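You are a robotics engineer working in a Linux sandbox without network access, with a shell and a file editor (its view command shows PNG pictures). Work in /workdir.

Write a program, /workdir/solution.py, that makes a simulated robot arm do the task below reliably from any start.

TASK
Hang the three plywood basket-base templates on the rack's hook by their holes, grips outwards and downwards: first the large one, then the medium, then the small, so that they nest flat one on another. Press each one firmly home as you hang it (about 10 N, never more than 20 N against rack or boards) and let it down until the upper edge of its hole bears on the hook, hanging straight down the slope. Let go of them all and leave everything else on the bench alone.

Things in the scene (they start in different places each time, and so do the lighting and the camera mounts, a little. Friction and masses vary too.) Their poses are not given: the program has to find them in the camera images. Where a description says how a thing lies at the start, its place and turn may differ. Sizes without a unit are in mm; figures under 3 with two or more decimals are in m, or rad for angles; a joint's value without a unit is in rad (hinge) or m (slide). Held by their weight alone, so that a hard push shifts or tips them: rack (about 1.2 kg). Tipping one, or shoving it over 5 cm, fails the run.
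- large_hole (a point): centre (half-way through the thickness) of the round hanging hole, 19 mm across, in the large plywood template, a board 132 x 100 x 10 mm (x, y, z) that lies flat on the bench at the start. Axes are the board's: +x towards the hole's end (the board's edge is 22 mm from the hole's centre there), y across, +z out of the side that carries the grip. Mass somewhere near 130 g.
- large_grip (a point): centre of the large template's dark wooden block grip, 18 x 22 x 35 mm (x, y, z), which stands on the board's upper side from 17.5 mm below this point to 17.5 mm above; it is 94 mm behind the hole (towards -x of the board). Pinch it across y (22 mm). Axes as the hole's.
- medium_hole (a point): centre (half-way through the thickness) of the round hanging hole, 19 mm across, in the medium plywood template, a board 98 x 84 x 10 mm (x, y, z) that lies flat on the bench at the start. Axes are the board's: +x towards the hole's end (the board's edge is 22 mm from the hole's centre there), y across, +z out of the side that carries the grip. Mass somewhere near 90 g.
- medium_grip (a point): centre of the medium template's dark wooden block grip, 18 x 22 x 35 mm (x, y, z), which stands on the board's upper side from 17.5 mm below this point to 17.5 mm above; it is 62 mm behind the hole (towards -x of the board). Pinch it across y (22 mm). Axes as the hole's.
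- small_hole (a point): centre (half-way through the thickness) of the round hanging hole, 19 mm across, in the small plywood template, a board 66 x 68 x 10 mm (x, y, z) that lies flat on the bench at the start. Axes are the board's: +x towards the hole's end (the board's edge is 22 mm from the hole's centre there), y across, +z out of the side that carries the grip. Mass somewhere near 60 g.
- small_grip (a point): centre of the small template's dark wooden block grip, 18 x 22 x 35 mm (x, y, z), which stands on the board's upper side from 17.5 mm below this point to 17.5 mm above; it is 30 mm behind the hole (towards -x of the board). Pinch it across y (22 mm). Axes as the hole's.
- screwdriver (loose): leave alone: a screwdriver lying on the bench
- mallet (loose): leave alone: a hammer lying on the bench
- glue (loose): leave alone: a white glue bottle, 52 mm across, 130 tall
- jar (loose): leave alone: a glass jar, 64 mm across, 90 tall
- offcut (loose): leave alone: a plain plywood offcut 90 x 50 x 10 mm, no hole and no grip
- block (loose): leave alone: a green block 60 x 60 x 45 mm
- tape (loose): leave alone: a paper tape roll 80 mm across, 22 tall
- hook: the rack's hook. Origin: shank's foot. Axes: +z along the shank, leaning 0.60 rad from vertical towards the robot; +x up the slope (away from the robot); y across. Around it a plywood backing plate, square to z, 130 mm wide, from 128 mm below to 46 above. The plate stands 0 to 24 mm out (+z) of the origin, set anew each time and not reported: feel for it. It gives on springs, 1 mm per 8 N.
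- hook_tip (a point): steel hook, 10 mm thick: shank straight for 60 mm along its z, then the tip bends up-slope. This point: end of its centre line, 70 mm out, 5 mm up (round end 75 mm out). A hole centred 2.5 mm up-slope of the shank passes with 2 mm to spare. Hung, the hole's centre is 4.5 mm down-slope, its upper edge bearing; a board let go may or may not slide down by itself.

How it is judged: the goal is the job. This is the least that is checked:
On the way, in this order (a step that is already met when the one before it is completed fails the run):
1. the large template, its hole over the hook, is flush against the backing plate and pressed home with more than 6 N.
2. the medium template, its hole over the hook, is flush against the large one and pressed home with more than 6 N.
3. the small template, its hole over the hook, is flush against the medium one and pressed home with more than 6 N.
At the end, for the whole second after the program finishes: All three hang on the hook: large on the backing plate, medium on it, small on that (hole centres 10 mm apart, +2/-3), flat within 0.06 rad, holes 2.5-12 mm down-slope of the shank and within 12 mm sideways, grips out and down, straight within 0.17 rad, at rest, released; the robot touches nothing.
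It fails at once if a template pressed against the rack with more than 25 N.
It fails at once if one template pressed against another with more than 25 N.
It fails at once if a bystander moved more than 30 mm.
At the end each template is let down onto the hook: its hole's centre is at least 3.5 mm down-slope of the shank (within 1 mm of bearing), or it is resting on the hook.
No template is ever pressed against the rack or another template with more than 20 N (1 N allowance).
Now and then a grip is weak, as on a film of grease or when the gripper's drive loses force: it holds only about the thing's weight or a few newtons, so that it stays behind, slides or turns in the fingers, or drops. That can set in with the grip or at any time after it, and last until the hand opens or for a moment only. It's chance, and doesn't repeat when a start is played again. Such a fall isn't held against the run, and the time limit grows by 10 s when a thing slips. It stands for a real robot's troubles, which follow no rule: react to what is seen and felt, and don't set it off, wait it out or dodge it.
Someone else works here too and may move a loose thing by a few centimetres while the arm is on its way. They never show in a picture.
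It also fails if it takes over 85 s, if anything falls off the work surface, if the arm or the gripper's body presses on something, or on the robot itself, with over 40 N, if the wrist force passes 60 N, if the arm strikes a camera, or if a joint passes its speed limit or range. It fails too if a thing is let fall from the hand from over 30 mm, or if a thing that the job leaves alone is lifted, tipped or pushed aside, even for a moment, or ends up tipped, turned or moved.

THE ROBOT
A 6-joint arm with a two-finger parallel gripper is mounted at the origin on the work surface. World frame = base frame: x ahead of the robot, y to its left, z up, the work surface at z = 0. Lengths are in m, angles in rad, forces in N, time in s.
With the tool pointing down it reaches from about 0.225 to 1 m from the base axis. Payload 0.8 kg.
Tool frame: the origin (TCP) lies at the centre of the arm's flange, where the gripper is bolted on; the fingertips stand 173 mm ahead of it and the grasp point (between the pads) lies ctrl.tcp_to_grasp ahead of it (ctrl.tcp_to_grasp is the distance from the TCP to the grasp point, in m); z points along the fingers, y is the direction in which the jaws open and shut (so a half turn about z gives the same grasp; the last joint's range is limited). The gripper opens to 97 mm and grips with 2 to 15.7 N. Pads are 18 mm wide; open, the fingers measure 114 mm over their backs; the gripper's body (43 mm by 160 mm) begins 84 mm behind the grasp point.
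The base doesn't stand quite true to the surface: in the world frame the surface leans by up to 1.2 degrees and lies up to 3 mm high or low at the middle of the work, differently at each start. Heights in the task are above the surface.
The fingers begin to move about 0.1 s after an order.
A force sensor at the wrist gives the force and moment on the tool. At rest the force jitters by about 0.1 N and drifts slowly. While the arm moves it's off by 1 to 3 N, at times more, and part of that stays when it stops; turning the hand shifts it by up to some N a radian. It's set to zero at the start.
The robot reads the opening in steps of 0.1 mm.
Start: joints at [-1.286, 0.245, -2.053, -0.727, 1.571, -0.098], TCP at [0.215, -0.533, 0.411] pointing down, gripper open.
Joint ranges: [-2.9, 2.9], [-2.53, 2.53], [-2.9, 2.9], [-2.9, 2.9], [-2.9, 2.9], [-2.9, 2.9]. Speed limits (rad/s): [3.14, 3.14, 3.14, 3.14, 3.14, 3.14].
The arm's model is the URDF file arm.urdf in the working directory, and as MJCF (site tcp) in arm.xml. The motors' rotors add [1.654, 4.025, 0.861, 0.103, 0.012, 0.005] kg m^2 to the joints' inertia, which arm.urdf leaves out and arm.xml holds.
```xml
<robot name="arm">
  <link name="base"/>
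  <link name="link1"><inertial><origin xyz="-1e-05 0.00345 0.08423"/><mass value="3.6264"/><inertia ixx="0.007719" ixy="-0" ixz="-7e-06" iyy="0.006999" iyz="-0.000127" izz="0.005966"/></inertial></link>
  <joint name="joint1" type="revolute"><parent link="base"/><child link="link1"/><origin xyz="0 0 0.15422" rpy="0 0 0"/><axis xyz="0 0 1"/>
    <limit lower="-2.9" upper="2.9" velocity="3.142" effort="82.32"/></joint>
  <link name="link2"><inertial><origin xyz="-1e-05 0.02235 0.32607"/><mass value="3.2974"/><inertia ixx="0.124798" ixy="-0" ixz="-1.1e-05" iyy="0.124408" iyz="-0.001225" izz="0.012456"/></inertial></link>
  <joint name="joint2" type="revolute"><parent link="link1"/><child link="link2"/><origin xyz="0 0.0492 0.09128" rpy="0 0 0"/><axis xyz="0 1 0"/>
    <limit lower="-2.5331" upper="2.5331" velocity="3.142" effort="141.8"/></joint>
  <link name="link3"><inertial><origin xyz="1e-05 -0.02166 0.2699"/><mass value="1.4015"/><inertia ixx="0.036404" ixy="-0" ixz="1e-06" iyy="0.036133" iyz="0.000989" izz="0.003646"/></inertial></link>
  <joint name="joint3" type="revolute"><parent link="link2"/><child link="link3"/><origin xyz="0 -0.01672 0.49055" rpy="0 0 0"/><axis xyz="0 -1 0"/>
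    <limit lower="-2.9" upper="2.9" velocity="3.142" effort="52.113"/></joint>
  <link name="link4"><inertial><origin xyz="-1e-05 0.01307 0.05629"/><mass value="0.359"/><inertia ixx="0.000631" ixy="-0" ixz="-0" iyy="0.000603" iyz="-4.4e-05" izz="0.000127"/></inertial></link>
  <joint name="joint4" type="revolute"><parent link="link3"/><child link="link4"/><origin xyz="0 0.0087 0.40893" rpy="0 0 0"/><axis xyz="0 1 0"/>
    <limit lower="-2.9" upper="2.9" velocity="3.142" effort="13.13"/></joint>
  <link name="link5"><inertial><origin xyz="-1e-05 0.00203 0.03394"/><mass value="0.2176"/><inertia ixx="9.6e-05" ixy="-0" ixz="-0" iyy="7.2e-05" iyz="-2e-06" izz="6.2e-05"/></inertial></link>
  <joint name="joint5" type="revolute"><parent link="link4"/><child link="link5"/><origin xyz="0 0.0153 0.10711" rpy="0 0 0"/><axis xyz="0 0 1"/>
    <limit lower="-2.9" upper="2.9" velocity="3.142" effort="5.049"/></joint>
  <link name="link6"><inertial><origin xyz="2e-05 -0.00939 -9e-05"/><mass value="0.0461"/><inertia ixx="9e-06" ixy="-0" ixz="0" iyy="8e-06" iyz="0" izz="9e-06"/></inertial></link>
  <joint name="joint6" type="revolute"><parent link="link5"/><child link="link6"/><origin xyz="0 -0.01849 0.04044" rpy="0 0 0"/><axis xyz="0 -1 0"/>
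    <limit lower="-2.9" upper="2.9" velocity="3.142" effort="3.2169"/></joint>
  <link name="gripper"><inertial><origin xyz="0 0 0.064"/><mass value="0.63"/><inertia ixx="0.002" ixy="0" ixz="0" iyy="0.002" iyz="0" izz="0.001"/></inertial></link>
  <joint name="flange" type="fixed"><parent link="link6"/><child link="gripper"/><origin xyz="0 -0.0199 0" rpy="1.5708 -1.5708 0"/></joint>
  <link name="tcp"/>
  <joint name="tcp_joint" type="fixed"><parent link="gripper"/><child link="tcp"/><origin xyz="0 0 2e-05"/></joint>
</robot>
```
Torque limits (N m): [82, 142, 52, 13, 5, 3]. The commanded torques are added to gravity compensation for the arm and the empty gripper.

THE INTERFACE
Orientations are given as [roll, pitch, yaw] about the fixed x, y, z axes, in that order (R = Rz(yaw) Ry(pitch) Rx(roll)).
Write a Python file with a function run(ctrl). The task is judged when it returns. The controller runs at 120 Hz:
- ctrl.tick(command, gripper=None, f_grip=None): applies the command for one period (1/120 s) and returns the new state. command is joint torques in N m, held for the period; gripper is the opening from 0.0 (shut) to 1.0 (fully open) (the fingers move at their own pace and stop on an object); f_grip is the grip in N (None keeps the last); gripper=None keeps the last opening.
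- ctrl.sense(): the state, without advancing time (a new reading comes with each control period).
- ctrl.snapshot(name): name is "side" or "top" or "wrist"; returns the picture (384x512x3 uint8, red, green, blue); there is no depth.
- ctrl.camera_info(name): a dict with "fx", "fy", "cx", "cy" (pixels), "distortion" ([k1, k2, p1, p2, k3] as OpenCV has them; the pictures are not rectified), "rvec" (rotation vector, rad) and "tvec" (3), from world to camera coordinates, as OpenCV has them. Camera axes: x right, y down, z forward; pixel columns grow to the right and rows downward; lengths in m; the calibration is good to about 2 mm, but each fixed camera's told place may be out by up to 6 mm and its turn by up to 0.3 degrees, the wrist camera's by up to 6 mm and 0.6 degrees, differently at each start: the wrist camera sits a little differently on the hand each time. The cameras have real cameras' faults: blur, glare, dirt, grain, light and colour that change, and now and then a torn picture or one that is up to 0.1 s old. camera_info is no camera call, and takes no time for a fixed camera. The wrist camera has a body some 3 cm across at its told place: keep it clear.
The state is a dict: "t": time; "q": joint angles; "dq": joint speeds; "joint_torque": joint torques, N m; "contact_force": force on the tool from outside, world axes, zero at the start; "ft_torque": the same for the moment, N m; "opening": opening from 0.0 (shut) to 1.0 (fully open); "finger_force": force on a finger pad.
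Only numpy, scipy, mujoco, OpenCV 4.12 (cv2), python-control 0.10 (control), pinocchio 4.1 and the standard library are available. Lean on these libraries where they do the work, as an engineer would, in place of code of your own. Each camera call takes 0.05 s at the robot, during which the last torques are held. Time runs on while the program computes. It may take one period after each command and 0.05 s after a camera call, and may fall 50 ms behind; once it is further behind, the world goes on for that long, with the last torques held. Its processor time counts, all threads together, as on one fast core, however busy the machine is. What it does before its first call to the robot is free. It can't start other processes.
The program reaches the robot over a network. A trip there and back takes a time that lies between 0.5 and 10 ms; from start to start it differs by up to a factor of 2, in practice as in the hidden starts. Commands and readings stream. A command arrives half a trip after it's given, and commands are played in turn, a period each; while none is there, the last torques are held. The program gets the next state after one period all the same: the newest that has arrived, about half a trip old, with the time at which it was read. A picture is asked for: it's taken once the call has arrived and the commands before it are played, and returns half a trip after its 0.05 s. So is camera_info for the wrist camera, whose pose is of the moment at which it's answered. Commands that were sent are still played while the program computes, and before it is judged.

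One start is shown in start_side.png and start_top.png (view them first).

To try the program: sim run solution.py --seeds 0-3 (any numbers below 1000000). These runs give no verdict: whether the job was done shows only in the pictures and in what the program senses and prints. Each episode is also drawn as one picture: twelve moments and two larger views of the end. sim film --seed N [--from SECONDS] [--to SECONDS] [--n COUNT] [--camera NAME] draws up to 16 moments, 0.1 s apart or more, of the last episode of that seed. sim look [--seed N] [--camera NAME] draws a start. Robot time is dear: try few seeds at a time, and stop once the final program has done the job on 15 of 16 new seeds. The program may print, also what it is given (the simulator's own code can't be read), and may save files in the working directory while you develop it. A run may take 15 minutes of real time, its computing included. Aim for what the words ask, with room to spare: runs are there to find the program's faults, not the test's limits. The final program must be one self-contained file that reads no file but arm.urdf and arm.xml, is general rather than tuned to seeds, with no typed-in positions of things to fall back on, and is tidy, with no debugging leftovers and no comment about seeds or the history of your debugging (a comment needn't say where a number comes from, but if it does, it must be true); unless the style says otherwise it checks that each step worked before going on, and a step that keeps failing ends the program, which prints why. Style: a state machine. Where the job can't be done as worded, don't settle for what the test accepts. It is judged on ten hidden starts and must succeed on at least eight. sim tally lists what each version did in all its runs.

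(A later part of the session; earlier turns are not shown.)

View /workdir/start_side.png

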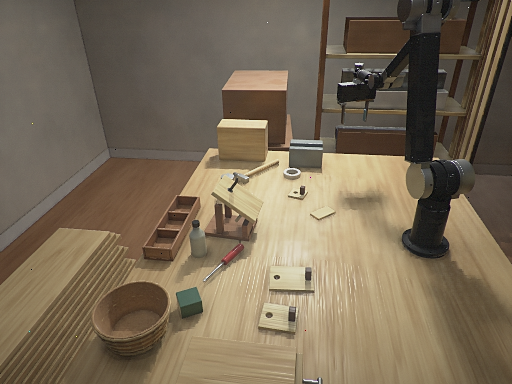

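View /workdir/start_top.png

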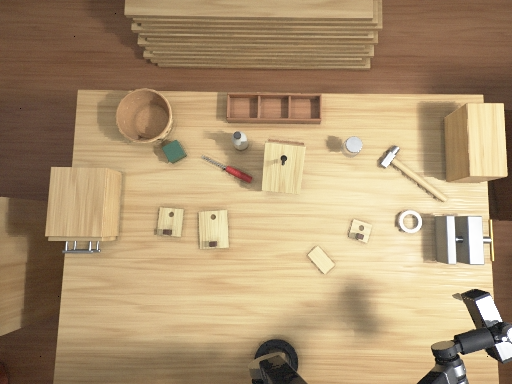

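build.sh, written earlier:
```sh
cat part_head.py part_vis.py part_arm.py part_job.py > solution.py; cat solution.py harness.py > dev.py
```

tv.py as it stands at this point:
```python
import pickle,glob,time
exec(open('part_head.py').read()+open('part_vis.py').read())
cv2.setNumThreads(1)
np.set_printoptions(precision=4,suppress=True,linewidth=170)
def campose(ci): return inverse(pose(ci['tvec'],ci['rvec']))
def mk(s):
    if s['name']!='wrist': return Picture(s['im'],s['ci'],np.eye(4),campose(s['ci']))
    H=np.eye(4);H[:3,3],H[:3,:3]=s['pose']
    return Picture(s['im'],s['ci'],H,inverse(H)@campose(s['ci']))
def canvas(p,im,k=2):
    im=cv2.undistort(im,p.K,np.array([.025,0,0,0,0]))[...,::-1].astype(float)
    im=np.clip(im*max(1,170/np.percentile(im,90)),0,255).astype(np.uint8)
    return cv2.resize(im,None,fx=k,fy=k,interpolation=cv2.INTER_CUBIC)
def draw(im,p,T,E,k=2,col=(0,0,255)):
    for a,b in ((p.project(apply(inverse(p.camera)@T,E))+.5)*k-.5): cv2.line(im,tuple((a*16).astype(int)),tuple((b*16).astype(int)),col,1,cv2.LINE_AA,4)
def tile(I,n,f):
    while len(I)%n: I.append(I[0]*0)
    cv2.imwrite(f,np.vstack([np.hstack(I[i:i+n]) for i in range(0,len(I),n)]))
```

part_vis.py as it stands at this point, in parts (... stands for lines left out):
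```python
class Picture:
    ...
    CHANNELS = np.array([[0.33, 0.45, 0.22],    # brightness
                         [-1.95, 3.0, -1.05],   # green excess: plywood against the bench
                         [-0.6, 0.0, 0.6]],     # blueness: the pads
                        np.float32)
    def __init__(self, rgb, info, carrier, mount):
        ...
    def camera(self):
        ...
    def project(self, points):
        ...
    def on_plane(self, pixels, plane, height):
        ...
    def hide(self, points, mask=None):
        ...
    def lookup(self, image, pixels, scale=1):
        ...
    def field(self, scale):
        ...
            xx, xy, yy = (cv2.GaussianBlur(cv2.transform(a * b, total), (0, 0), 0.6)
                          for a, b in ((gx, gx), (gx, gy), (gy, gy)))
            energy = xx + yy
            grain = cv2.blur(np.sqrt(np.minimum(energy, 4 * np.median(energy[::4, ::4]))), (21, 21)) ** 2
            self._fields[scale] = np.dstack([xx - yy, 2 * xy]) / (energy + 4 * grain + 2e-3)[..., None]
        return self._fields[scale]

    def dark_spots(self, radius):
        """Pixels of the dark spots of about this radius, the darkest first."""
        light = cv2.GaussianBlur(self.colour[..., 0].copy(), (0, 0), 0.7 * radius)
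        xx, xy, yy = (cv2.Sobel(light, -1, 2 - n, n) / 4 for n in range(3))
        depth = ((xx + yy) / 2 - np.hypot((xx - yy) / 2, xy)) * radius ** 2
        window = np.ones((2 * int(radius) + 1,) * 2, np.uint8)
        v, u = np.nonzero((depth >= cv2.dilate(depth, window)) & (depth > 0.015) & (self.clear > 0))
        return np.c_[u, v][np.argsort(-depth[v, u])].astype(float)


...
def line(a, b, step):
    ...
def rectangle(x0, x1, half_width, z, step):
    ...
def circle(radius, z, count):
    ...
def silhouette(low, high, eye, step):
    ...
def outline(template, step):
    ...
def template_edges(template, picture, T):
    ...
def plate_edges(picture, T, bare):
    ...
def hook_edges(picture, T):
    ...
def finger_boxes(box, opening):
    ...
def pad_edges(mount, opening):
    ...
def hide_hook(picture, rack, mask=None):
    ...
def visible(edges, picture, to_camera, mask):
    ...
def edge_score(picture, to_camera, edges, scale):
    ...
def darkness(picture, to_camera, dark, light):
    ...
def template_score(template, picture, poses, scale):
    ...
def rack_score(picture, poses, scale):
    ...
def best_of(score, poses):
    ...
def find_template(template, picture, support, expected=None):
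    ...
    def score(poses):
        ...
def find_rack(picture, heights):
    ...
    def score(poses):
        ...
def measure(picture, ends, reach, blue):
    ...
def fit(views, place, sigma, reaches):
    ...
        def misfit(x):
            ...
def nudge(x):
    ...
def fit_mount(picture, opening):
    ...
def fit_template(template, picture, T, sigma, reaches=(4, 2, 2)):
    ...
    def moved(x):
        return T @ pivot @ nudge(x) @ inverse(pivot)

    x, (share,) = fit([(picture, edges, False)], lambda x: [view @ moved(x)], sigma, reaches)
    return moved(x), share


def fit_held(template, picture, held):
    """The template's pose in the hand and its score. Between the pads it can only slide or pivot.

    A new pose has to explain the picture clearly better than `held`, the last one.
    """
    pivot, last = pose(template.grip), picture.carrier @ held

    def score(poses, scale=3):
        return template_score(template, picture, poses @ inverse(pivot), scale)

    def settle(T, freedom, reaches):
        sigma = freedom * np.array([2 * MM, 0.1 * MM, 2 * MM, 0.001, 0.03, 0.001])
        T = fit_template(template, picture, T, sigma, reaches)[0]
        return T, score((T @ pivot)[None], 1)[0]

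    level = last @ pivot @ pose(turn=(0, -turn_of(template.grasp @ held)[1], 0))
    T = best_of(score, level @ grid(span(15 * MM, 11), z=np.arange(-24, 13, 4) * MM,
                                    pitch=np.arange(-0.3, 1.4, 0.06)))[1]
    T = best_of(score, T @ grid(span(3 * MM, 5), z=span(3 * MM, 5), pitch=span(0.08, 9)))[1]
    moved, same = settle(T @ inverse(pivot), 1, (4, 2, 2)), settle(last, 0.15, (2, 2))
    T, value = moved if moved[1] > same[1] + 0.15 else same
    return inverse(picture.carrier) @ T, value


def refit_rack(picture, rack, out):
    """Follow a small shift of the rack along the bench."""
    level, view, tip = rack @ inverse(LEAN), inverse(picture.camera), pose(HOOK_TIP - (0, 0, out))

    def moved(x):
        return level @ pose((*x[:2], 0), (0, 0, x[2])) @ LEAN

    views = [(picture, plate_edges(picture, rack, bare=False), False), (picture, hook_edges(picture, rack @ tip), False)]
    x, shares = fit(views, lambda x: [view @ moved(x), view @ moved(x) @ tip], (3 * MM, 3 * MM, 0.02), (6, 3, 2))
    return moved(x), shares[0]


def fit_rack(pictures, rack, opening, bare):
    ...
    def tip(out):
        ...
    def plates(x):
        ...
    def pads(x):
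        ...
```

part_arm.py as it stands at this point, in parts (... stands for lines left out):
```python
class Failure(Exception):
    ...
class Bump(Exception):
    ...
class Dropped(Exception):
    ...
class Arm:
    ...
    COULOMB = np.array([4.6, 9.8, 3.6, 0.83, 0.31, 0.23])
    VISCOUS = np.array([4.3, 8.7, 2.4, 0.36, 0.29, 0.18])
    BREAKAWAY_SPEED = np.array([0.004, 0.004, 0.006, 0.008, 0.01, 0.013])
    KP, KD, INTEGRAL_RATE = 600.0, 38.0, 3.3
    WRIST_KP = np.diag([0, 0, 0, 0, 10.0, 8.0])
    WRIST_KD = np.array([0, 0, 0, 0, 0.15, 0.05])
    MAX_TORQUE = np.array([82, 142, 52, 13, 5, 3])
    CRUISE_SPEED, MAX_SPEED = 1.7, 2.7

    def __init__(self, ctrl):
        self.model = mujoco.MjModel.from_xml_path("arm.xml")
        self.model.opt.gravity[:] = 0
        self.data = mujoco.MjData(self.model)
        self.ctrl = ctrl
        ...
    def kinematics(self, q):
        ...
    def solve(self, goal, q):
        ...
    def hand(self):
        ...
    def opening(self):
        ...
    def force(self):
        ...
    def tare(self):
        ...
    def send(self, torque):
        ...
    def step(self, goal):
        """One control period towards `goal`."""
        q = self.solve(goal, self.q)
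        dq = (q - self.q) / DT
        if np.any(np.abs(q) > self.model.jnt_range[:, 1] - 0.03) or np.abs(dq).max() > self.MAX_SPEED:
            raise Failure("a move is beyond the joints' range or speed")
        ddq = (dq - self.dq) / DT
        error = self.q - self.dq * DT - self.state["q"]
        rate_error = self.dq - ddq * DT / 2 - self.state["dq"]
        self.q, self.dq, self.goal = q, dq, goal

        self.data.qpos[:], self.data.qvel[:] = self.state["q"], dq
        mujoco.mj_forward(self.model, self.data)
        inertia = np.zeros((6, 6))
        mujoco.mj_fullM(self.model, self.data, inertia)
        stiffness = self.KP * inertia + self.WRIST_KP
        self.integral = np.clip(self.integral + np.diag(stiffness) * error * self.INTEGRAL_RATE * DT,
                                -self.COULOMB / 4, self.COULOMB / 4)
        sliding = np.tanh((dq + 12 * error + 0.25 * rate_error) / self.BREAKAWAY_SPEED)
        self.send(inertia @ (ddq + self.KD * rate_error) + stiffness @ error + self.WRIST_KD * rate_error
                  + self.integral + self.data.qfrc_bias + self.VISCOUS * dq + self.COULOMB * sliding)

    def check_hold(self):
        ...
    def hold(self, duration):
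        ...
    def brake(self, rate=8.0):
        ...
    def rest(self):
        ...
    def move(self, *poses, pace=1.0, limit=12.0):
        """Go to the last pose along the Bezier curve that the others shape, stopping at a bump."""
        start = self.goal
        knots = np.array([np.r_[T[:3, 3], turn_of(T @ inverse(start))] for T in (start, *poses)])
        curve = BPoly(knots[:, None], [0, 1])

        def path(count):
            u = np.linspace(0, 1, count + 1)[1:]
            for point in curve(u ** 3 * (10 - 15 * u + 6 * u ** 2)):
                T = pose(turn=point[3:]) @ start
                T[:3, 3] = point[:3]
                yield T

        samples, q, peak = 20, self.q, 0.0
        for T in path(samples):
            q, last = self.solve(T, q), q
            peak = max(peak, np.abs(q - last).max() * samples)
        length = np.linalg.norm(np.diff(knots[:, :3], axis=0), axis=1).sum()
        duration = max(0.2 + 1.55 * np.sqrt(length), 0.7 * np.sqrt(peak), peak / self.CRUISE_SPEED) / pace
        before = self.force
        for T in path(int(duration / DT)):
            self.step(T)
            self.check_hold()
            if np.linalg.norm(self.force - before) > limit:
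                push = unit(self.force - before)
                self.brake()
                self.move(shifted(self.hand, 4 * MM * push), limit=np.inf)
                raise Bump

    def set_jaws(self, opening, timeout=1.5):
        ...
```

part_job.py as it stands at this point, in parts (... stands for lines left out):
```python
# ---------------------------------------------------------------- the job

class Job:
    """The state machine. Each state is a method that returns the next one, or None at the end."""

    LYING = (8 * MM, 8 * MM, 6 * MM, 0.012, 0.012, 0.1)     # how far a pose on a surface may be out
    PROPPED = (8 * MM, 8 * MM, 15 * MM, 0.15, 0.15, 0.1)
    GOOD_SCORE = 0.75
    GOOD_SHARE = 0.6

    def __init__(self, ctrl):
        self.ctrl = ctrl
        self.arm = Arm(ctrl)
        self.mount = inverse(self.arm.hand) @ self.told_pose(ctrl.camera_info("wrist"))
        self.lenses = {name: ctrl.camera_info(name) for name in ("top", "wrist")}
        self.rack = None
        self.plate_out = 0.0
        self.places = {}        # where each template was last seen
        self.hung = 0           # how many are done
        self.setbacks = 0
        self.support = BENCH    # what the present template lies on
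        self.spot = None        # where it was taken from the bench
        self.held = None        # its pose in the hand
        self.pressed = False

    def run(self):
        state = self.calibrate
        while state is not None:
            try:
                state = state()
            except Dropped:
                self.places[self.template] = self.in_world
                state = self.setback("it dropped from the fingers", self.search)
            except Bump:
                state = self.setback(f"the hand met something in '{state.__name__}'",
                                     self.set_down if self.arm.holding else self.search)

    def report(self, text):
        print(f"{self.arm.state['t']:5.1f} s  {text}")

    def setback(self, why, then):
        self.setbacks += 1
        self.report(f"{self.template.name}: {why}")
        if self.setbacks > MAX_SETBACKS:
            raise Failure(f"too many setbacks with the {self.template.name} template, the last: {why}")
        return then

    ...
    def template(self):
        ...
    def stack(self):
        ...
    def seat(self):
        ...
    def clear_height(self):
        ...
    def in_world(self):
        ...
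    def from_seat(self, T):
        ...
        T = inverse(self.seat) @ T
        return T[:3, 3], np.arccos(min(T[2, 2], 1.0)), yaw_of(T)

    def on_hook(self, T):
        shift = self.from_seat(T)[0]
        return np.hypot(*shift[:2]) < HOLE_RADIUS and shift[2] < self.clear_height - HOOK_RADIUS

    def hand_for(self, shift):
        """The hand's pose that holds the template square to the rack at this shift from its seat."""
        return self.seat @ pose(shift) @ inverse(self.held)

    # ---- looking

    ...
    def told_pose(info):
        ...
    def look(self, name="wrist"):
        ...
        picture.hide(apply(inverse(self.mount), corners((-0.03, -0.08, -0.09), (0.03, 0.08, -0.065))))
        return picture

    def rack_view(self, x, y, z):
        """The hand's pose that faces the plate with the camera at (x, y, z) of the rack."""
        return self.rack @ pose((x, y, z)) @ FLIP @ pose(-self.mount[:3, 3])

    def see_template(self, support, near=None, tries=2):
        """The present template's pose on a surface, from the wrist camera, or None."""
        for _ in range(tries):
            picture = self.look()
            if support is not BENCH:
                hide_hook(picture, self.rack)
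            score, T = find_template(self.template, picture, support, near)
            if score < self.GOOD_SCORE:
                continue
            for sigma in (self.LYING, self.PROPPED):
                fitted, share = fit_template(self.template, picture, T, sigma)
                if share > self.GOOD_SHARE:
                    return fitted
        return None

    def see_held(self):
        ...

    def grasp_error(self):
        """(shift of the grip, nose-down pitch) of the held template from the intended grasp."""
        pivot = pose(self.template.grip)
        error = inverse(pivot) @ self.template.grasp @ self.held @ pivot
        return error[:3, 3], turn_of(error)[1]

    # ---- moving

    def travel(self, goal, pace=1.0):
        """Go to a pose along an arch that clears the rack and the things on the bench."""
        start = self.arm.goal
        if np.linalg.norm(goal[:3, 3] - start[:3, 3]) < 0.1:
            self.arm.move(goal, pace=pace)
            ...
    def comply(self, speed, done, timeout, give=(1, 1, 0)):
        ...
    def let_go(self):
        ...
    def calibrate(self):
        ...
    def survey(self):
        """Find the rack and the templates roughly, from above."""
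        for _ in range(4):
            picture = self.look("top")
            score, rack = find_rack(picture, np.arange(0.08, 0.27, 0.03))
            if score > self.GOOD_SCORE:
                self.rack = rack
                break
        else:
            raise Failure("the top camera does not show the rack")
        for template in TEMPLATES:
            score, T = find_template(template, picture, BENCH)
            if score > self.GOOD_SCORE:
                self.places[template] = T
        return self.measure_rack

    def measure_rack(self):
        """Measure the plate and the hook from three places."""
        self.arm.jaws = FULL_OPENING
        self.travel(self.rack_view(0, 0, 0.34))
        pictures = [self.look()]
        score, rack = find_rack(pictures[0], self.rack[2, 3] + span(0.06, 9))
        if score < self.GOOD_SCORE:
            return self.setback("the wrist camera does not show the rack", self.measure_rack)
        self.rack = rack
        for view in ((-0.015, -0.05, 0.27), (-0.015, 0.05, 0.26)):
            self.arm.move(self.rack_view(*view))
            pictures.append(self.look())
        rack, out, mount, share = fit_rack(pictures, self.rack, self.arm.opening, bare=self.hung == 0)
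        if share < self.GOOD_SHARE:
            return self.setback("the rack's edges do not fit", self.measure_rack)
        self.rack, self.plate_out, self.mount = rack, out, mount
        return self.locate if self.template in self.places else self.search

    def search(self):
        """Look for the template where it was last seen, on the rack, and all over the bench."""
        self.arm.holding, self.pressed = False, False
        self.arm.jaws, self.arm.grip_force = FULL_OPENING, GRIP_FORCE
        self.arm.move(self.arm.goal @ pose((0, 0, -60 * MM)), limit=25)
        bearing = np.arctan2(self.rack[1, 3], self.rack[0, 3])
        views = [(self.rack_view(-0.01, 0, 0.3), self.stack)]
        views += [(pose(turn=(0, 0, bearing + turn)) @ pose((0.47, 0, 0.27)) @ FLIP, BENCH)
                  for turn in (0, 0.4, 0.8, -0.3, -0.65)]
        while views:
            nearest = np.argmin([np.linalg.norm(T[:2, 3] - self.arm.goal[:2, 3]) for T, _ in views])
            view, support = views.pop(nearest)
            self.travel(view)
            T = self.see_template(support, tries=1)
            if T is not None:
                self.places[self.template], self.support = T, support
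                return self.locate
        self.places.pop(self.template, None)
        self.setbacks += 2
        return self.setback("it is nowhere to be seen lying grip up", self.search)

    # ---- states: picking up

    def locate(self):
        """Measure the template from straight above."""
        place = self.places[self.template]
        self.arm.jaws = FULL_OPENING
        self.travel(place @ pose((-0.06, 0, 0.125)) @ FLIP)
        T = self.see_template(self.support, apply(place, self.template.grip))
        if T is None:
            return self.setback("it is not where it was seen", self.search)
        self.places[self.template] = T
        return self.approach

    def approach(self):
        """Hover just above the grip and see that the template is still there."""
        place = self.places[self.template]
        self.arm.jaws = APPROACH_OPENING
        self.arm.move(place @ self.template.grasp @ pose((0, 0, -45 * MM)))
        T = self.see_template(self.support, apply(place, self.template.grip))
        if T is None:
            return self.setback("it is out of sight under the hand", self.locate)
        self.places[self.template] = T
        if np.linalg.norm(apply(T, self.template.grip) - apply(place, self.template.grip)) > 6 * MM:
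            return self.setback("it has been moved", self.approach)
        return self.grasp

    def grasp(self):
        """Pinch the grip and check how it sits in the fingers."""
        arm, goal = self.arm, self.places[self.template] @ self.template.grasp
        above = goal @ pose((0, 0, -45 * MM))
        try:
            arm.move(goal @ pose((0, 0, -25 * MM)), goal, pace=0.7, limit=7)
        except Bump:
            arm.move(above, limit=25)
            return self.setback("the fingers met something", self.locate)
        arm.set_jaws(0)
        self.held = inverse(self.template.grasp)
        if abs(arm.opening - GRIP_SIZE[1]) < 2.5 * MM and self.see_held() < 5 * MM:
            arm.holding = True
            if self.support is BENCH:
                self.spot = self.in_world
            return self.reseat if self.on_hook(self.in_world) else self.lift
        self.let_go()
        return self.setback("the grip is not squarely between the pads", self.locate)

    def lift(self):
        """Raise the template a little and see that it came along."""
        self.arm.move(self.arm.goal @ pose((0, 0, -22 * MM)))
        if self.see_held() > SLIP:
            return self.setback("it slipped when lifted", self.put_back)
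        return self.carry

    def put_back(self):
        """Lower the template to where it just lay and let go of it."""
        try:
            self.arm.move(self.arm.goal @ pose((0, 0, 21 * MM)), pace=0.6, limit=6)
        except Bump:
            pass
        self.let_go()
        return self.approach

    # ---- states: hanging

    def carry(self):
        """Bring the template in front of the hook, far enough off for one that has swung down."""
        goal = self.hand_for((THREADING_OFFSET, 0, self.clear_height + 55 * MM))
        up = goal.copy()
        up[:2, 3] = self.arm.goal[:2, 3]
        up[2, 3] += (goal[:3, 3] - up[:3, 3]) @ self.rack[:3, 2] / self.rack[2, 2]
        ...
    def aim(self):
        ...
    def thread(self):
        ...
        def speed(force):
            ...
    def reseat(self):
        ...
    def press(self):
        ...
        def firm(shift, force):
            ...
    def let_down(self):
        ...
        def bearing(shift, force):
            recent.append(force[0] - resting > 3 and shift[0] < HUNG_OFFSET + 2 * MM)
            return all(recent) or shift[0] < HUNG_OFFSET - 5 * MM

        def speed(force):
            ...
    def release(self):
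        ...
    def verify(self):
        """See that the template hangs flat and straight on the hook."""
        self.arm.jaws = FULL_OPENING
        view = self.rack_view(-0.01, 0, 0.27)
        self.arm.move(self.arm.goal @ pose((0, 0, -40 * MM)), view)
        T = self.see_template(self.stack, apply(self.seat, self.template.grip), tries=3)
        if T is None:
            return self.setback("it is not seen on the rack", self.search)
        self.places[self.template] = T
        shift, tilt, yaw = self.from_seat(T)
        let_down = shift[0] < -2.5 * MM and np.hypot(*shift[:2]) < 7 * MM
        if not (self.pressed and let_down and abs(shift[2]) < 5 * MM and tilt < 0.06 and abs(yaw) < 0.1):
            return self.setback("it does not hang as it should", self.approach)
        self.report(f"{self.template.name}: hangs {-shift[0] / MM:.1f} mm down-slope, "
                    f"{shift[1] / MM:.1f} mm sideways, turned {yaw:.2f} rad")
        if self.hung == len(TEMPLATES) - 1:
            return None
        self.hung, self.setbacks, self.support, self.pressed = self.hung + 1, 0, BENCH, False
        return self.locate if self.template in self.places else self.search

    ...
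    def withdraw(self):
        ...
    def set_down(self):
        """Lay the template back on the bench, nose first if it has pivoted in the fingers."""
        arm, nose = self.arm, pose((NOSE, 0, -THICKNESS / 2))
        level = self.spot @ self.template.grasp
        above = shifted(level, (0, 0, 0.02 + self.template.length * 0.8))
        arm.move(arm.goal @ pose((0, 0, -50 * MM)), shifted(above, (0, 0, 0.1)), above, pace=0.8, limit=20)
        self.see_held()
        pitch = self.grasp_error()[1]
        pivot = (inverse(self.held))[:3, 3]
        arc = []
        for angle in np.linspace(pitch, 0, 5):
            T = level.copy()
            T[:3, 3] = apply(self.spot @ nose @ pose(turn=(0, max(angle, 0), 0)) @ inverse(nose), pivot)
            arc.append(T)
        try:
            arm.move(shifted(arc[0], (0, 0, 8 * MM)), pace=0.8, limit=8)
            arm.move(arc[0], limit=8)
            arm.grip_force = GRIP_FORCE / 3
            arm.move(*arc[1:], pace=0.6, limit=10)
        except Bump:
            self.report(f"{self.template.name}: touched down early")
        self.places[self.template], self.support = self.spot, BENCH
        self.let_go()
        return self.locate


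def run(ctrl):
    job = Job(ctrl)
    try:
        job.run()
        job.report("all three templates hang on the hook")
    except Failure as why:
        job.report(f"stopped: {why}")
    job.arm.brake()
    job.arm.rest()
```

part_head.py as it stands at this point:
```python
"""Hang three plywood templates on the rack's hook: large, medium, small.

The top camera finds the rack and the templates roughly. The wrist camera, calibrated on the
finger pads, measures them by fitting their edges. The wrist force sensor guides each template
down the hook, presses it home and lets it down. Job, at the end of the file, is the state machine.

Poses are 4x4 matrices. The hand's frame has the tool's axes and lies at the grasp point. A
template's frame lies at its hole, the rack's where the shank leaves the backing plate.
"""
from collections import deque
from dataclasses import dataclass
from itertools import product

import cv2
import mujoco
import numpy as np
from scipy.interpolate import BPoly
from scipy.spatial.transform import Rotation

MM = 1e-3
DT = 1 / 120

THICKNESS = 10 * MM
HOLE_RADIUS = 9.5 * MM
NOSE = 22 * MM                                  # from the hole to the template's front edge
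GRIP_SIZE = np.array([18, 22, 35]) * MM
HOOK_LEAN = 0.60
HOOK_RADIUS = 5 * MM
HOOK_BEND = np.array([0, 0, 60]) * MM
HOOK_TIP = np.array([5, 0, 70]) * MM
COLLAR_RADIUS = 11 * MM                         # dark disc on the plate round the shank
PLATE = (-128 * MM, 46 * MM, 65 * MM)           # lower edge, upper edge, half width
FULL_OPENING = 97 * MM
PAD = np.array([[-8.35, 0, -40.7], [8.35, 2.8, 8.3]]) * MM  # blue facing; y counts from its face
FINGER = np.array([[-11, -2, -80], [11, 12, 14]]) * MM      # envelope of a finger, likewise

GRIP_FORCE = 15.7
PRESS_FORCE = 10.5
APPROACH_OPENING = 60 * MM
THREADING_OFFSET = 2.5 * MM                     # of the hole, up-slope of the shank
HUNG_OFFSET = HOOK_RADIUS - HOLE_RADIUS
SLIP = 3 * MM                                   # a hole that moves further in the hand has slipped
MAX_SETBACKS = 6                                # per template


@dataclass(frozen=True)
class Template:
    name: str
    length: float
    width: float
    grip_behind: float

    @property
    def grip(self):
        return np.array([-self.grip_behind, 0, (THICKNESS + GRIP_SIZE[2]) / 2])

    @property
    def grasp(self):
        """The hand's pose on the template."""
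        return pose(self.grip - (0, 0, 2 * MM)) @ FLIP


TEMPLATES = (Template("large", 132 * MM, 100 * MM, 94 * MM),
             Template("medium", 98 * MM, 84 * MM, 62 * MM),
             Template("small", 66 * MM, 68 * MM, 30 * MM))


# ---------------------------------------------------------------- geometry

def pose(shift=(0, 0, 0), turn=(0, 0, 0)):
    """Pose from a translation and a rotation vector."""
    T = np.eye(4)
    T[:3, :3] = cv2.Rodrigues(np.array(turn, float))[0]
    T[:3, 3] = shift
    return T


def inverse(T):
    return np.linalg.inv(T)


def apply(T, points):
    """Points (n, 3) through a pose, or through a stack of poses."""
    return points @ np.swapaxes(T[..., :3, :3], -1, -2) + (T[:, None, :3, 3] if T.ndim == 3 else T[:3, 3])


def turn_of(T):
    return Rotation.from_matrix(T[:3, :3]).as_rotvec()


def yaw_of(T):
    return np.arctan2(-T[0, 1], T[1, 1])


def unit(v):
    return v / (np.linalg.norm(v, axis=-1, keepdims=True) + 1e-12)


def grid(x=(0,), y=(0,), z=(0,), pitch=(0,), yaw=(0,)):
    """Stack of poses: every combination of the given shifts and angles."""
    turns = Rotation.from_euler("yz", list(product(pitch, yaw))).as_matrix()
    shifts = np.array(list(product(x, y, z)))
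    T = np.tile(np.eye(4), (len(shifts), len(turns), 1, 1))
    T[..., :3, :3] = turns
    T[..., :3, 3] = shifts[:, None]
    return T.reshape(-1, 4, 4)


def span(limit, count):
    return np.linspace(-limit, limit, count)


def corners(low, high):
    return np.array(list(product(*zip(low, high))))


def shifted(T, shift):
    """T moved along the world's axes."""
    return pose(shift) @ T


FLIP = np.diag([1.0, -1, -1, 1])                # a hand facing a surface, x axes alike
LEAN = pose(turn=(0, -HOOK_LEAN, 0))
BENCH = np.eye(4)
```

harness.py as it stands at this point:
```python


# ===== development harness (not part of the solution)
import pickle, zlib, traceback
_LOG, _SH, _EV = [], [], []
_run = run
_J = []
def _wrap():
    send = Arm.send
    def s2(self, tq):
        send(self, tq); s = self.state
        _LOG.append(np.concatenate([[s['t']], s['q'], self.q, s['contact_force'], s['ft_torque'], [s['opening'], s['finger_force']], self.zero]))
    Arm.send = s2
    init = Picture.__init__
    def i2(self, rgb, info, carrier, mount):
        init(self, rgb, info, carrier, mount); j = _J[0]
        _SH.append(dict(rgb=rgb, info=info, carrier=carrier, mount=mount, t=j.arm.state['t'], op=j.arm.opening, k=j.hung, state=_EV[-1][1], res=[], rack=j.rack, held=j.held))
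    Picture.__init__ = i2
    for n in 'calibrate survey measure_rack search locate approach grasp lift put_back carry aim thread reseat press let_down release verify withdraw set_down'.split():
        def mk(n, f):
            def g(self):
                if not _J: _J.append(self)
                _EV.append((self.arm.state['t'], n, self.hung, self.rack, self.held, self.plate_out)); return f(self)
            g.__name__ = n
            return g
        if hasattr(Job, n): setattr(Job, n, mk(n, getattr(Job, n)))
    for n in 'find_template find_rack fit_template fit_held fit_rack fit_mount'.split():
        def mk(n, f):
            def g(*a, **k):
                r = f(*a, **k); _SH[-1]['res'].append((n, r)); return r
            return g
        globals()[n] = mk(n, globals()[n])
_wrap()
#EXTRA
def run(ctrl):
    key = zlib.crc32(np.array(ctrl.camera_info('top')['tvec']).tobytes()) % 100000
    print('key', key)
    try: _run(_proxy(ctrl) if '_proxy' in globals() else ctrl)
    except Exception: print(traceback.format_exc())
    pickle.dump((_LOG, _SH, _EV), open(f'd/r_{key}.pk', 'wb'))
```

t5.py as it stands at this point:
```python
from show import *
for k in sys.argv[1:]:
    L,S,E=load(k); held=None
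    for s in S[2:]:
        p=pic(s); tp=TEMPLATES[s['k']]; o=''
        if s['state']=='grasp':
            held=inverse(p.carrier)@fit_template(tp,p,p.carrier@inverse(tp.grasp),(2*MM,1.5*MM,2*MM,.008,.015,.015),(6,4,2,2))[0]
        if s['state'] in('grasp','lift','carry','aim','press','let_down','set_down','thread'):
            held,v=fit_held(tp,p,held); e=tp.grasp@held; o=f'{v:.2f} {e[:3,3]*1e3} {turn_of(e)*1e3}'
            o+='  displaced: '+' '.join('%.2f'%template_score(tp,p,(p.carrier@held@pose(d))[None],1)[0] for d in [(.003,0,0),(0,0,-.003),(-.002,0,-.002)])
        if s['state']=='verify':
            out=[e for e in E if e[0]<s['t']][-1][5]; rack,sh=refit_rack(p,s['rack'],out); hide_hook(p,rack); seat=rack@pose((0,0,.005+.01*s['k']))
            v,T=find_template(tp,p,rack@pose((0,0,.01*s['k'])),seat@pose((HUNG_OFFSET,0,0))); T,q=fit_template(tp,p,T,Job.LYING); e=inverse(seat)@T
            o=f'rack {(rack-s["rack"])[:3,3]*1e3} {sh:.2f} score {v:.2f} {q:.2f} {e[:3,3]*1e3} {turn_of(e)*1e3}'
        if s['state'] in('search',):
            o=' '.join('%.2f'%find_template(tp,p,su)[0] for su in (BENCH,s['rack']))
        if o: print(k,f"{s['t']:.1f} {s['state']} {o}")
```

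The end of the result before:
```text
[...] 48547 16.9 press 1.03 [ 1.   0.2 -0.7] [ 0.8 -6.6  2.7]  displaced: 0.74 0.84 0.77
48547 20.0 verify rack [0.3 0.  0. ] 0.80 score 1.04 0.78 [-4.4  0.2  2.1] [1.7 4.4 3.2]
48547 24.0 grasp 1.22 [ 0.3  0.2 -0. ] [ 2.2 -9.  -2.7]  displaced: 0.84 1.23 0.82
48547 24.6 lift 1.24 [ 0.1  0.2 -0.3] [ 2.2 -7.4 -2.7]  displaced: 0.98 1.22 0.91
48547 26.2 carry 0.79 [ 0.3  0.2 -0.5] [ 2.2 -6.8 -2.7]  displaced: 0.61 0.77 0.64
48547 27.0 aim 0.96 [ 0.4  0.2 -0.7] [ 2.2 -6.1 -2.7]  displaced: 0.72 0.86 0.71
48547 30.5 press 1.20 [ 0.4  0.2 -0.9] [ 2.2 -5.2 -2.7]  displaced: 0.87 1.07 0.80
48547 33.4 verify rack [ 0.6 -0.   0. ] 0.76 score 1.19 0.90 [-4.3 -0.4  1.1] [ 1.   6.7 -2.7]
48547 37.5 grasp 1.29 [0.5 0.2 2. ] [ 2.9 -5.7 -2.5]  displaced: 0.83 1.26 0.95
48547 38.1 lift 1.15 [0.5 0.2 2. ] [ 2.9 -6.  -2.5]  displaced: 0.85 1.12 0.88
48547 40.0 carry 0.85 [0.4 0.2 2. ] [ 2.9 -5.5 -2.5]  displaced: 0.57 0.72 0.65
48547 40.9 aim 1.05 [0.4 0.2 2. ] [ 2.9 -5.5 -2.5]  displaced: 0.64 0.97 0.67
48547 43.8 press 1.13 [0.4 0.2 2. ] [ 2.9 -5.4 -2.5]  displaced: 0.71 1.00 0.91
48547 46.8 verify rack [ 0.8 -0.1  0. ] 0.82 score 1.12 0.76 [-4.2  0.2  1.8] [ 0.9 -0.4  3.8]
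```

```bash
cd /workdir; python - <<'E'
s=open('part_vis.py').read()
old=s[s.index("def fit_held"):s.index("def refit_rack")]
s=s.replace(old,'''def grain_of(template, picture, T):
    """Points on the template's face that show, and the wood's grain at them."""
    points = grid(np.arange(NOSE - 3 * MM, 14 * MM - template.grip_behind, -1.3 * MM),
                  span(template.width / 2 - 3 * MM, 48), [THICKNESS / 2])[:, :3, 3]
    pixels = picture.project(apply(inverse(picture.camera) @ T, points))
    shown = (picture.lookup(picture.clear, pixels) > 0) & (np.hypot(*points[:, :2].T) > HOLE_RADIUS + 3 * MM)
    return points[shown], picture.lookup(picture.grain(), pixels[shown])


def fit_held(template, picture, held, grain):
    """The template's pose in the hand and its score. Between the pads it can only slide or pivot.

    A new pose has to explain the edges and the grain clearly better than `held`, the last one.
    """
    pivot, last = pose(template.grip), picture.carrier @ held
    points, pattern = grain
    wood = picture.grain()

    def score(poses, scale=3):
        return template_score(template, picture, poses @ inverse(pivot), scale)

    def settle(T, freedom, reaches):
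        sigma = freedom * np.array([2 * MM, 0.1 * MM, 2 * MM, 0.001, 0.03, 0.001])
        T = fit_template(template, picture, T, sigma, reaches)[0]
        around = inverse(picture.camera) @ T @ grid(span(0.4 * MM, 3), span(0.4 * MM, 3))
        likeness = (unit(picture.lookup(wood, picture.project(apply(around, points)))) @ unit(pattern)).max()
        return T, score((T @ pivot)[None], 1)[0] + 0.6 * likeness

    level = last @ pivot @ pose(turn=(0, -turn_of(template.grasp @ held)[1], 0))
    T = best_of(score, level @ grid(span(15 * MM, 11), z=np.arange(-24, 13, 4) * MM,
                                    pitch=np.arange(-0.3, 1.4, 0.06)))[1]
    T = best_of(score, T @ grid(span(3 * MM, 5), z=span(3 * MM, 5), pitch=span(0.08, 9)))[1]
    moved = max(settle(T @ inverse(pivot), 1, (4, 2, 2)), settle(last, 2, (8, 4, 2, 2)), key=lambda f: f[1])
    same = settle(last, 0.15, (2, 2))
    T, value = moved if moved[1] > same[1] + 0.12 else same
    return inverse(picture.carrier) @ T, value


''')
s=s.replace('''    def dark_spots(self''','''    def grain(self):
        """The fine pattern in the brightness, without light and shade."""
        light = self.colour[..., 0].copy()
        return np.clip(cv2.GaussianBlur(light, (0, 0), 0.8) - cv2.GaussianBlur(light, (0, 0), 3), -0.03, 0.03)

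    def dark_spots(self''')
open('part_vis.py','w').write(s)

s=open('part_arm.py').read()
s=s.replace('''        if np.any(np.abs(q) > self.model.jnt_range[:, 1] - 0.03) or np.abs(dq).max() > self.MAX_SPEED:
            raise Failure("a move is beyond the joints' range or speed")
''','').replace("CRUISE_SPEED, MAX_SPEED = 1.7, 2.7","CRUISE_SPEED = 1.7")
s=s.replace('''            peak = max(peak, np.abs(q - last).max() * samples)
''','''            peak = max(peak, np.abs(q - last).max() * samples)
            if np.any(np.abs(q) > self.model.jnt_range[:, 1] - 0.05) or np.abs(self.kinematics(q) - T).max() > 0.01:
                raise Failure("a move is out of the arm's reach")
''').replace("samples, q, peak = 20,","samples, q, peak = 24,")
open('part_arm.py','w').write(s)

s=open('part_job.py').read()
def rep(a,b,new):
    global s
    s=s.replace(s[s.index(a):s.index(b)],new)
s=s.replace('''    GOOD_SCORE = 0.75
''','''    SURE_SCORE = 0.88       # for a thing found anywhere
    FAIR_SCORE = 0.7        # for one found where it was expected
''')
s=s.replace("        self.pressed = False\n\n    def run","        self.grain = None       # its face as it looked when gripped\n        self.pressed = False\n\n    def run")
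s=s.replace('''                state = self.setback(f"the hand met something in '{state.__name__}'",
                                     self.set_down if self.arm.holding else self.search)''','''                then = self.search
                if self.arm.holding:
                    then = self.withdraw if self.on_hook(self.in_world) else self.set_down
                state = self.setback(f"the hand met something in '{state.__name__}'", then)''')
rep("    def see_template","    # ---- moving",'''    def find(self, picture, support, expected=None):
        """The present template's pose on a surface in a wrist picture, or None."""
        if support is not BENCH:
            hide_hook(picture, self.rack)
        score, T = find_template(self.template, picture, support, expected)
        as_expected = expected is not None and np.linalg.norm(T[:3, 3] - expected[:3, 3]) < 20 * MM
        if score > (self.FAIR_SCORE if as_expected else self.SURE_SCORE):
            for sigma in (self.LYING, self.PROPPED):
                fitted, share = fit_template(self.template, picture, T, sigma)
                if share > self.GOOD_SHARE:
                    return fitted
        return None

    def see_again(self):
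        """Update the present template's place from close by. Returns how far it moved, inf if it is not seen."""
        last = self.places[self.template]
        for _ in range(2):
            T = self.find(self.look(), self.support, last)
            if T is not None:
                self.places[self.template] = T
                return np.linalg.norm(apply(T, self.template.grip) - apply(last, self.template.grip))
        return np.inf

    def see_held(self):
        """Update the template's pose in the hand. Returns how far its hole moved, inf if it is not seen.

        A picture may be torn, so a move counts only when a second one agrees that there is one.
        """
        moved, found = np.inf, self.held
        for _ in range(2):
            picture = self.look()
            self.arm.check_hold()
            held, score = fit_held(self.template, picture, self.held, self.grain)
            if score > self.FAIR_SCORE:
                moved, found = np.linalg.norm(held[:3, 3] - self.held[:3, 3]), held
                if moved < SLIP:
                    break
        self.held = found
        return moved

''')
s=s.replace("pitch = self.grasp_error()[1]","pitch = turn_of(self.template.grasp @ self.held)[1]").replace("(inverse(self.held))[:3, 3]","inverse(self.held)[:3, 3]")
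s=s.replace('''            if score > self.GOOD_SCORE:
                self.rack = rack''','''            if score > self.SURE_SCORE:
                self.rack = rack''')
s=s.replace('''            score, T = find_template(template, picture, BENCH)
            if score > self.GOOD_SCORE:
                self.places[template] = T
''','''            score, self.places[template] = find_template(template, picture, BENCH)
            if score < self.SURE_SCORE:
                self.doubtful.add(template)
''').replace("        if score < self.GOOD_SCORE:\n            return self.setback(\"the wrist","        if score < self.SURE_SCORE:\n            return self.setback(\"the wrist")
s=s.replace("        self.hung = 0 ","        self.doubtful = set()   # those that the top camera did not show clearly\n        self.hung = 0 ")
s=s.replace("return self.locate if self.template in self.places else self.search","return self.search if self.template in self.doubtful else self.locate")
s=s.replace("((-0.015, -0.05, 0.27), (-0.015, 0.05, 0.26))","((-0.005, -0.05, 0.27), (-0.005, 0.05, 0.26))")
rep("    def search","    def lift",'''    def search(self):
        """Look for the template on the rack and all over the bench, nearest to its last place first."""
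        self.arm.holding, self.pressed = False, False
        self.arm.jaws, self.arm.grip_force = FULL_OPENING, GRIP_FORCE
        self.arm.move(self.arm.goal @ pose((0, 0, -50 * MM)), limit=25)
        bearing = np.arctan2(self.rack[1, 3], self.rack[0, 3])
        views = [(self.rack[:3, 3], self.rack_view(-0.01, 0, 0.29), self.stack, self.seat)]
        for turn in (0, 0.35, 0.7, -0.3, -0.6):
            above = pose(turn=(0, 0, bearing + turn)) @ pose((0.5, 0, 0.29)) @ FLIP
            views.append((above[:3, 3], above, BENCH, None))
        last = self.places[self.template][:2, 3]
        for _, view, support, expected in sorted(views, key=lambda v: np.linalg.norm(v[0][:2] - last)):
            self.travel(view)
            T = self.find(self.look(), support, expected)
            if T is not None:
                self.places[self.template], self.support = T, support
                self.doubtful.discard(self.template)
                return self.locate
        return self.setback("it is nowhere to be seen lying grip up", self.search, count=3)

    # ---- states: picking up

    def locate(self):
        """Measure the template from straight above."""
        self.arm.jaws = FULL_OPENING
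        self.travel(self.places[self.template] @ pose((-0.06, 0, 0.125)) @ FLIP)
        if self.see_again() == np.inf:
            return self.setback("it is not where it was seen", self.search)
        return self.approach

    def approach(self):
        """Hover just above the grip and see that the template is still there."""
        self.arm.jaws = APPROACH_OPENING
        self.arm.move(self.places[self.template] @ self.template.grasp @ pose((0, 0, -45 * MM)))
        moved = self.see_again()
        if moved == np.inf:
            return self.setback("it is out of sight under the hand", self.locate)
        if moved > 8 * MM:
            return self.setback("it has moved", self.approach)
        return self.grasp

    def grasp(self):
        """Pinch the grip and measure how the template sits in the fingers."""
        arm, template = self.arm, self.template
        goal = self.places[template] @ template.grasp
        try:
            arm.move(goal @ pose((0, 0, -25 * MM)), goal, pace=0.7, limit=7)
        except Bump:
            arm.move(goal @ pose((0, 0, -45 * MM)), limit=25)
            return self.setback("the fingers met something", self.locate)
        arm.set_jaws(0)
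        for _ in range(2 if abs(arm.opening - GRIP_SIZE[1]) < 2.5 * MM else 0):
            picture = self.look()
            intended = picture.carrier @ inverse(template.grasp)
            T = fit_template(template, picture, intended, self.GRIPPED, (8, 4, 2, 2))[0]
            if template_score(template, picture, T[None], 1)[0] > self.FAIR_SCORE:
                self.held, self.grain = inverse(picture.carrier) @ T, grain_of(template, picture, T)
                arm.holding = True
                if self.support is BENCH:
                    self.spot = T
                return self.reseat if self.on_hook(T) else self.lift
        self.let_go()
        return self.setback("the grip is not squarely between the pads", self.locate)

''')
s=s.replace("    SURE_SCORE =","    GRIPPED = (2 * MM, 1.5 * MM, 2 * MM, 0.008, 0.015, 0.015)\n    SURE_SCORE =")
s=s.replace("    def setback(self, why, then):\n        self.setbacks += 1","    def setback(self, why, then, count=1):\n        self.setbacks += count")
rep("    def lift","    # ---- states: hanging",'''    def lift(self):
        """Raise the template a little and see that it came along."""
        try:
            self.arm.move(self.arm.goal @ pose((0, 0, -LIFT)))
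            if self.see_held() > SLIP:
                return self.setback("it slipped when lifted", self.put_back)
        except Dropped:
            self.let_go()
            return self.setback("it stayed behind", self.locate)
        return self.carry

    def put_back(self):
        """Lower the template to where it just lay and let go of it."""
        with suppress(Bump, Dropped):
            self.arm.move(self.arm.goal @ pose((0, 0, LIFT - MM)), pace=0.6, limit=6)
        self.let_go()
        return self.locate

''')
s=s.replace("shift[0] < HUNG_OFFSET + 2 * MM","shift[0] < 0")
rep("        view = self.rack_view(-0.01, 0, 0.27)","        if T is None:\n            return self.setback(\"it is not seen on",'''        self.arm.move(self.arm.goal @ pose((0, 0, -40 * MM)), self.rack_view(-0.005, 0, 0.27))
        for _ in range(3):
            picture = self.look()
            rack, share = refit_rack(picture, self.rack, self.plate_out)
            if share > self.GOOD_SHARE:
                self.rack = rack
            T = self.find(picture, self.stack, self.seat @ pose((HUNG_OFFSET, 0, 0)))
            if T is not None and self.hangs(T):
                break
''')
rep("        shift, tilt, yaw = self.from_seat(T)\n        let_down","        self.report(f\"{self.template.name}: hangs",'''        if not (self.pressed and self.hangs(T)):
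            return self.setback("it does not hang as it should", self.approach)
        shift, _, yaw = self.from_seat(T)
''')
s=s.replace('''    def hand_for(''','''    def hangs(self, T):
        shift, tilt, yaw = self.from_seat(T)
        bearing = shift[0] < HUNG_OFFSET + 1.3 * MM and np.hypot(*shift[:2]) < 7 * MM
        return bearing and abs(shift[2]) < 5 * MM and tilt < 0.05 and abs(yaw) < 0.1

    def hand_for(''')
s=s.replace('''        self.pressed = False
        if not self.comply(lambda force: (0, 0, 40''','''        self.pressed = False
        offset = self.from_seat(self.in_world)[0]
        if self.on_hook(self.in_world):
            with suppress(Bump):
                self.arm.move(shifted(self.arm.goal, self.rack[:3, :3] @ (THREADING_OFFSET - offset[0], -offset[1], 2 * MM)),
                              pace=0.4, limit=6)
        if not self.comply(lambda force: (0, 0, 40''')
s=s.replace("    job.arm.brake()\n    job.arm.rest()","    job.arm.rest()")
open('part_job.py','w').write(s)
s=open('part_head.py').read()
s=s.replace("SLIP = 3","LIFT = 22 * MM\nSLIP = 3").replace("from dataclasses","from contextlib import suppress\nfrom dataclasses")
open('part_head.py','w').write(s)
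s=open('harness.py').read()
s=s.replace("    pickle.dump((_LOG, _SH, _EV), open(f'd/r_{key}.pk', 'wb'))","    finally: pickle.dump((_LOG, _SH, _EV), open(f'd/r_{key}.pk', 'wb'))").replace("        _LOG.append(","        if s['t'] > 94 and not _EV[-1][1] == 'late': _EV.append((s['t'], 'late', 0, None, None, 0)); raise Failure('late')\n        _LOG.append(")
open('harness.py','w').write(s)
s=open('t5.py').read()
s=s.replace("(6,4,2,2))[0]\n","(6,4,2,2))[0]; gr=grain_of(tp,p,p.carrier@held)\n").replace("fit_held(tp,p,held)","fit_held(tp,p,held,gr)")
s=s.replace("""            o+='  displaced: '+' '.join('%.2f'%template_score(tp,p,(p.carrier@held@pose(d))[None],1)[0] for d in [(.003,0,0),(0,0,-.003),(-.002,0,-.002)])""","""            def tryit(D):
                h,v=fit_held(tp,p,held@pose(tp.grip)@D@pose(-tp.grip),gr); return np.linalg.norm((h-held)[:3,3])*1e3
            o+='  residual from wrong start: %s'%np.array([tryit(d) for d in [pose((.003,0,0)),pose((0,0,.004)),pose((.005,0,.005)),pose((0,0,.012)),pose((0,0,0),(0,-.15,0)),pose((0,0,.005),(0,-.6,0))]])""")
open('t5.py','w').write(s)
E
sh build.sh; OMP_NUM_THREADS=1 python t5.py 85997 3072 48547 | grep -v verify
```

```text
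85997 8.7 grasp 1.70 [-0.1  0.2 -0.4] [0.3 2.9 1.4]  residual from wrong start: [0.3 0.1 0.1 0.1 0.3 0.1]
85997 9.3 lift 1.63 [ 0.3  0.2 -0.6] [0.3 3.1 1.4]  residual from wrong start: [0.5 0.5 1.3 0.5 0.3 0.5]
85997 11.9 carry 1.41 [ 0.4  0.2 -1. ] [0.3 5.  1.4]  residual from wrong start: [1.4 1.4 1.4 1.4 1.4 1.4]
85997 12.7 aim 1.55 [ 0.4 -0.4  0.2] [-1.1 -1.1  0.1]  residual from wrong start: [0.1 0.1 0.1 0.1 0.1 0.2]
85997 16.3 press 1.51 [ 0.4 -0.4  0.1] [-1.1 -0.4  0.1]  residual from wrong start: [0.9 0.9 0.8 0.9 0.9 0.8]
85997 22.9 grasp 1.89 [ 0.2  0.2 -0.2] [2.  2.7 0.4]  residual from wrong start: [0.1 0.1 0.1 0.1 0.1 0. ]
85997 23.5 lift 1.84 [ 0.1  0.2 -0.4] [2.  4.1 0.4]  residual from wrong start: [0.3 0.1 0.3 0.2 0.1 0.2]
85997 25.4 carry 1.27 [ 0.2  0.2 -0.5] [2.  4.2 0.4]  residual from wrong start: [1.3 1.3 6.7 1.3 2.1 6.9]
85997 26.2 aim 1.40 [ 0.2  0.2 -0.6] [2.  4.8 0.4]  residual from wrong start: [0.1 0.2 1.1 0.1 0.5 6.9]
85997 29.5 press 1.76 [ 0.2  0.2 -0.7] [2.  5.6 0.4]  residual from wrong start: [0.3 0.3 0.3 0.2 0.2 0.2]
85997 36.4 grasp 2.00 [ 0.2  0.5 -0.2] [ 2.5 -3.1 -3. ]  residual from wrong start: [0.3 0.3 0.2 3.8 0.5 0.7]
85997 37.0 lift 1.99 [ 0.1  0.5 -0.3] [ 2.5 -2.4 -3. ]  residual from wrong start: [0.5 0.3 0.7 0.2 0.4 0.7]
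85997 38.8 carry 1.18 [ 0.6  0.5 -0.5] [ 2.5 -2.6 -3. ]  residual from wrong start: [1.1 1.1 1.8 1.  1.1 6.7]
85997 40.4 set_down 1.86 [ 0.1  0.5 -0.7] [ 2.5 -0.2 -3. ]  residual from wrong start: [0.8 0.5 0.4 0.5 0.3 0.9]
85997 45.6 grasp 2.00 [0.4 0.3 2.3] [ 2.4 -7.7 -1.8]  residual from wrong start: [0.5 0.6 0.7 0.4 0.8 0.6]
85997 46.2 lift 1.98 [0.5 0.3 2.3] [ 2.4 -8.  -1.8]  residual from wrong start: [0.2 0.1 0.6 0.2 0.4 0.6]
85997 48.0 carry 1.14 [0.1 0.3 2.1] [ 2.4 -6.2 -1.8]  residual from wrong start: [1.4 1.4 1.4 2.2 5.7 1.9]
85997 49.6 set_down 1.85 [0.3 0.3 2. ] [ 2.4 -6.  -1.8]  residual from wrong start: [0.2 0.2 0.2 0.4 0.3 0.4]
85997 54.8 grasp 2.01 [0.1 0.4 0.1] [ 2.6 -3.6 -3. ]  residual from wrong start: [0.3 0.2 0.3 0.6 0.5 0.8]
85997 55.4 lift 2.00 [ 0.1  0.4 -0.1] [ 2.6 -3.1 -3. ]  residual from wrong start: [0.5 0.2 0.5 0.1 0.5 0.5]
85997 57.2 carry 1.17 [ 0.5  0.4 -0.2] [ 2.6 -3.3 -3. ]  residual from wrong start: [1.1 4.  1.8 1.1 0.7 1.1]
85997 58.0 aim 1.24 [ 0.5  0.4 -0.4] [ 2.6 -2.6 -3. ]  residual from wrong start: [ 0.5  1.5  7.1  4.6  1.2 23.5]
85997 61.0 press 1.42 [ 0.6  0.4 -0.5] [ 2.6 -2.2 -3. ]  residual from wrong start: [0.6 4.  1.  2.  0.3 0.8]
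85997 64.2 let_down 1.28 [ 0.6  0.4 -0.7] [ 2.6 -1.8 -3. ]  residual from wrong start: [1.  3.9 2.  1.7 0.5 2.8]
3072 9.3 grasp 1.65 [ 0.3 -0.2 -0.4] [-0.9 10.4  0.7]  residual from wrong start: [0.1 0.2 0.2 0.1 0.1 0.1]
3072 9.9 lift 1.57 [ 0.5 -0.2 -0.5] [-0.9 10.5  0.7]  residual from wrong start: [0.3 0.3 0.4 0.3 0.2 0.3]
3072 11.7 carry 1.39 [ 0.5 -0.2 -0.6] [-0.9 10.8  0.7]  residual from wrong start: [0.2 0.1 0.  0.1 0.5 0.1]
3072 12.5 aim 1.44 [ 0.5 -0.2 -0.6] [-0.9 10.1  0.7]  residual from wrong start: [0.2 0.2 0.2 0.1 0.2 0.2]
3072 16.5 press 1.41 [ 0.5 -0.2 -0.5] [-0.9  9.4  0.8]  residual from wrong start: [0.6 0.7 0.1 0.3 0.3 0.4]
3072 20.9 search 0.59 0.91
3072 22.3 search 0.68 0.60
3072 26.4 search 0.67 0.55
3072 30.3 search 0.47 0.74
48547 8.7 grasp 1.58 [ 0.9  0.2 -0.4] [ 0.8 -5.3  2.7]  residual from wrong start: [0.1 0.  0.1 0.1 0.3 0.2]
48547 9.3 lift 1.56 [ 1.   0.2 -0.6] [ 0.8 -5.3  2.7]  residual from wrong start: [0.1 0.2 0.2 0.1 0.2 0.2]
48547 12.5 carry 1.40 [ 1.   0.2 -0.8] [ 0.8 -5.   2.7]  residual from wrong start: [0.9 0.2 0.4 0.4 0.9 0.5]
48547 13.3 aim 1.39 [ 1.   0.2 -0.7] [ 0.8 -5.9  2.7]  residual from wrong start: [ 1.7  1.5  0.7  1.8 11.   1.7]
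48547 16.9 press 1.57 [ 1.   0.2 -0.7] [ 0.8 -6.6  2.7]  residual from wrong start: [0.1 0.1 0.1 0.2 0.1 0.2]
48547 24.0 grasp 1.82 [ 0.3  0.2 -0. ] [ 2.2 -9.  -2.7]  residual from wrong start: [0.2 0.3 0.5 0.3 0.3 0.3]
48547 24.6 lift 1.84 [ 0.1  0.2 -0.3] [ 2.2 -7.4 -2.7]  residual from wrong start: [0.3 0.2 0.2 0.1 0.3 0.1]
48547 26.2 carry 1.34 [ 0.3  0.2 -0.5] [ 2.2 -6.8 -2.7]  residual from wrong start: [ 0.8  0.7  0.8 10.8  0.2  0.2]
48547 27.0 aim 1.51 [ 0.4  0.2 -0.7] [ 2.2 -6.1 -2.7]  residual from wrong start: [0.4 0.4 0.2 0.1 0.1 0.3]
48547 30.5 press 1.73 [ 0.4  0.2 -0.9] [ 2.2 -5.2 -2.7]  residual from wrong start: [0.1 0.1 0.1 0.4 0.1 0.1]
48547 37.5 grasp 1.89 [0.5 0.2 2. ] [ 2.9 -5.7 -2.5]  residual from wrong start: [0.8 0.8 0.8 0.5 0.5 0.6]
48547 38.1 lift 1.73 [0.5 0.2 2. ] [ 2.9 -6.  -2.5]  residual from wrong start: [0.2 0.3 1.4 0.4 0.5 0.5]
48547 40.0 carry 1.36 [0.4 0.2 2. ] [ 2.9 -5.5 -2.5]  residual from wrong start: [0.5 0.5 0.6 1.1 0.7 4.4]
48547 40.9 aim 1.56 [0.4 0.2 2. ] [ 2.9 -5.5 -2.5]  residual from wrong start: [0.4 0.4 0.5 0.2 0.6 0.2]
48547 43.8 press 1.58 [0.4 0.2 2. ] [ 2.9 -5.4 -2.5]  residual from wrong start: [0.1 0.1 0.5 0.1 0.1 0.1]
```

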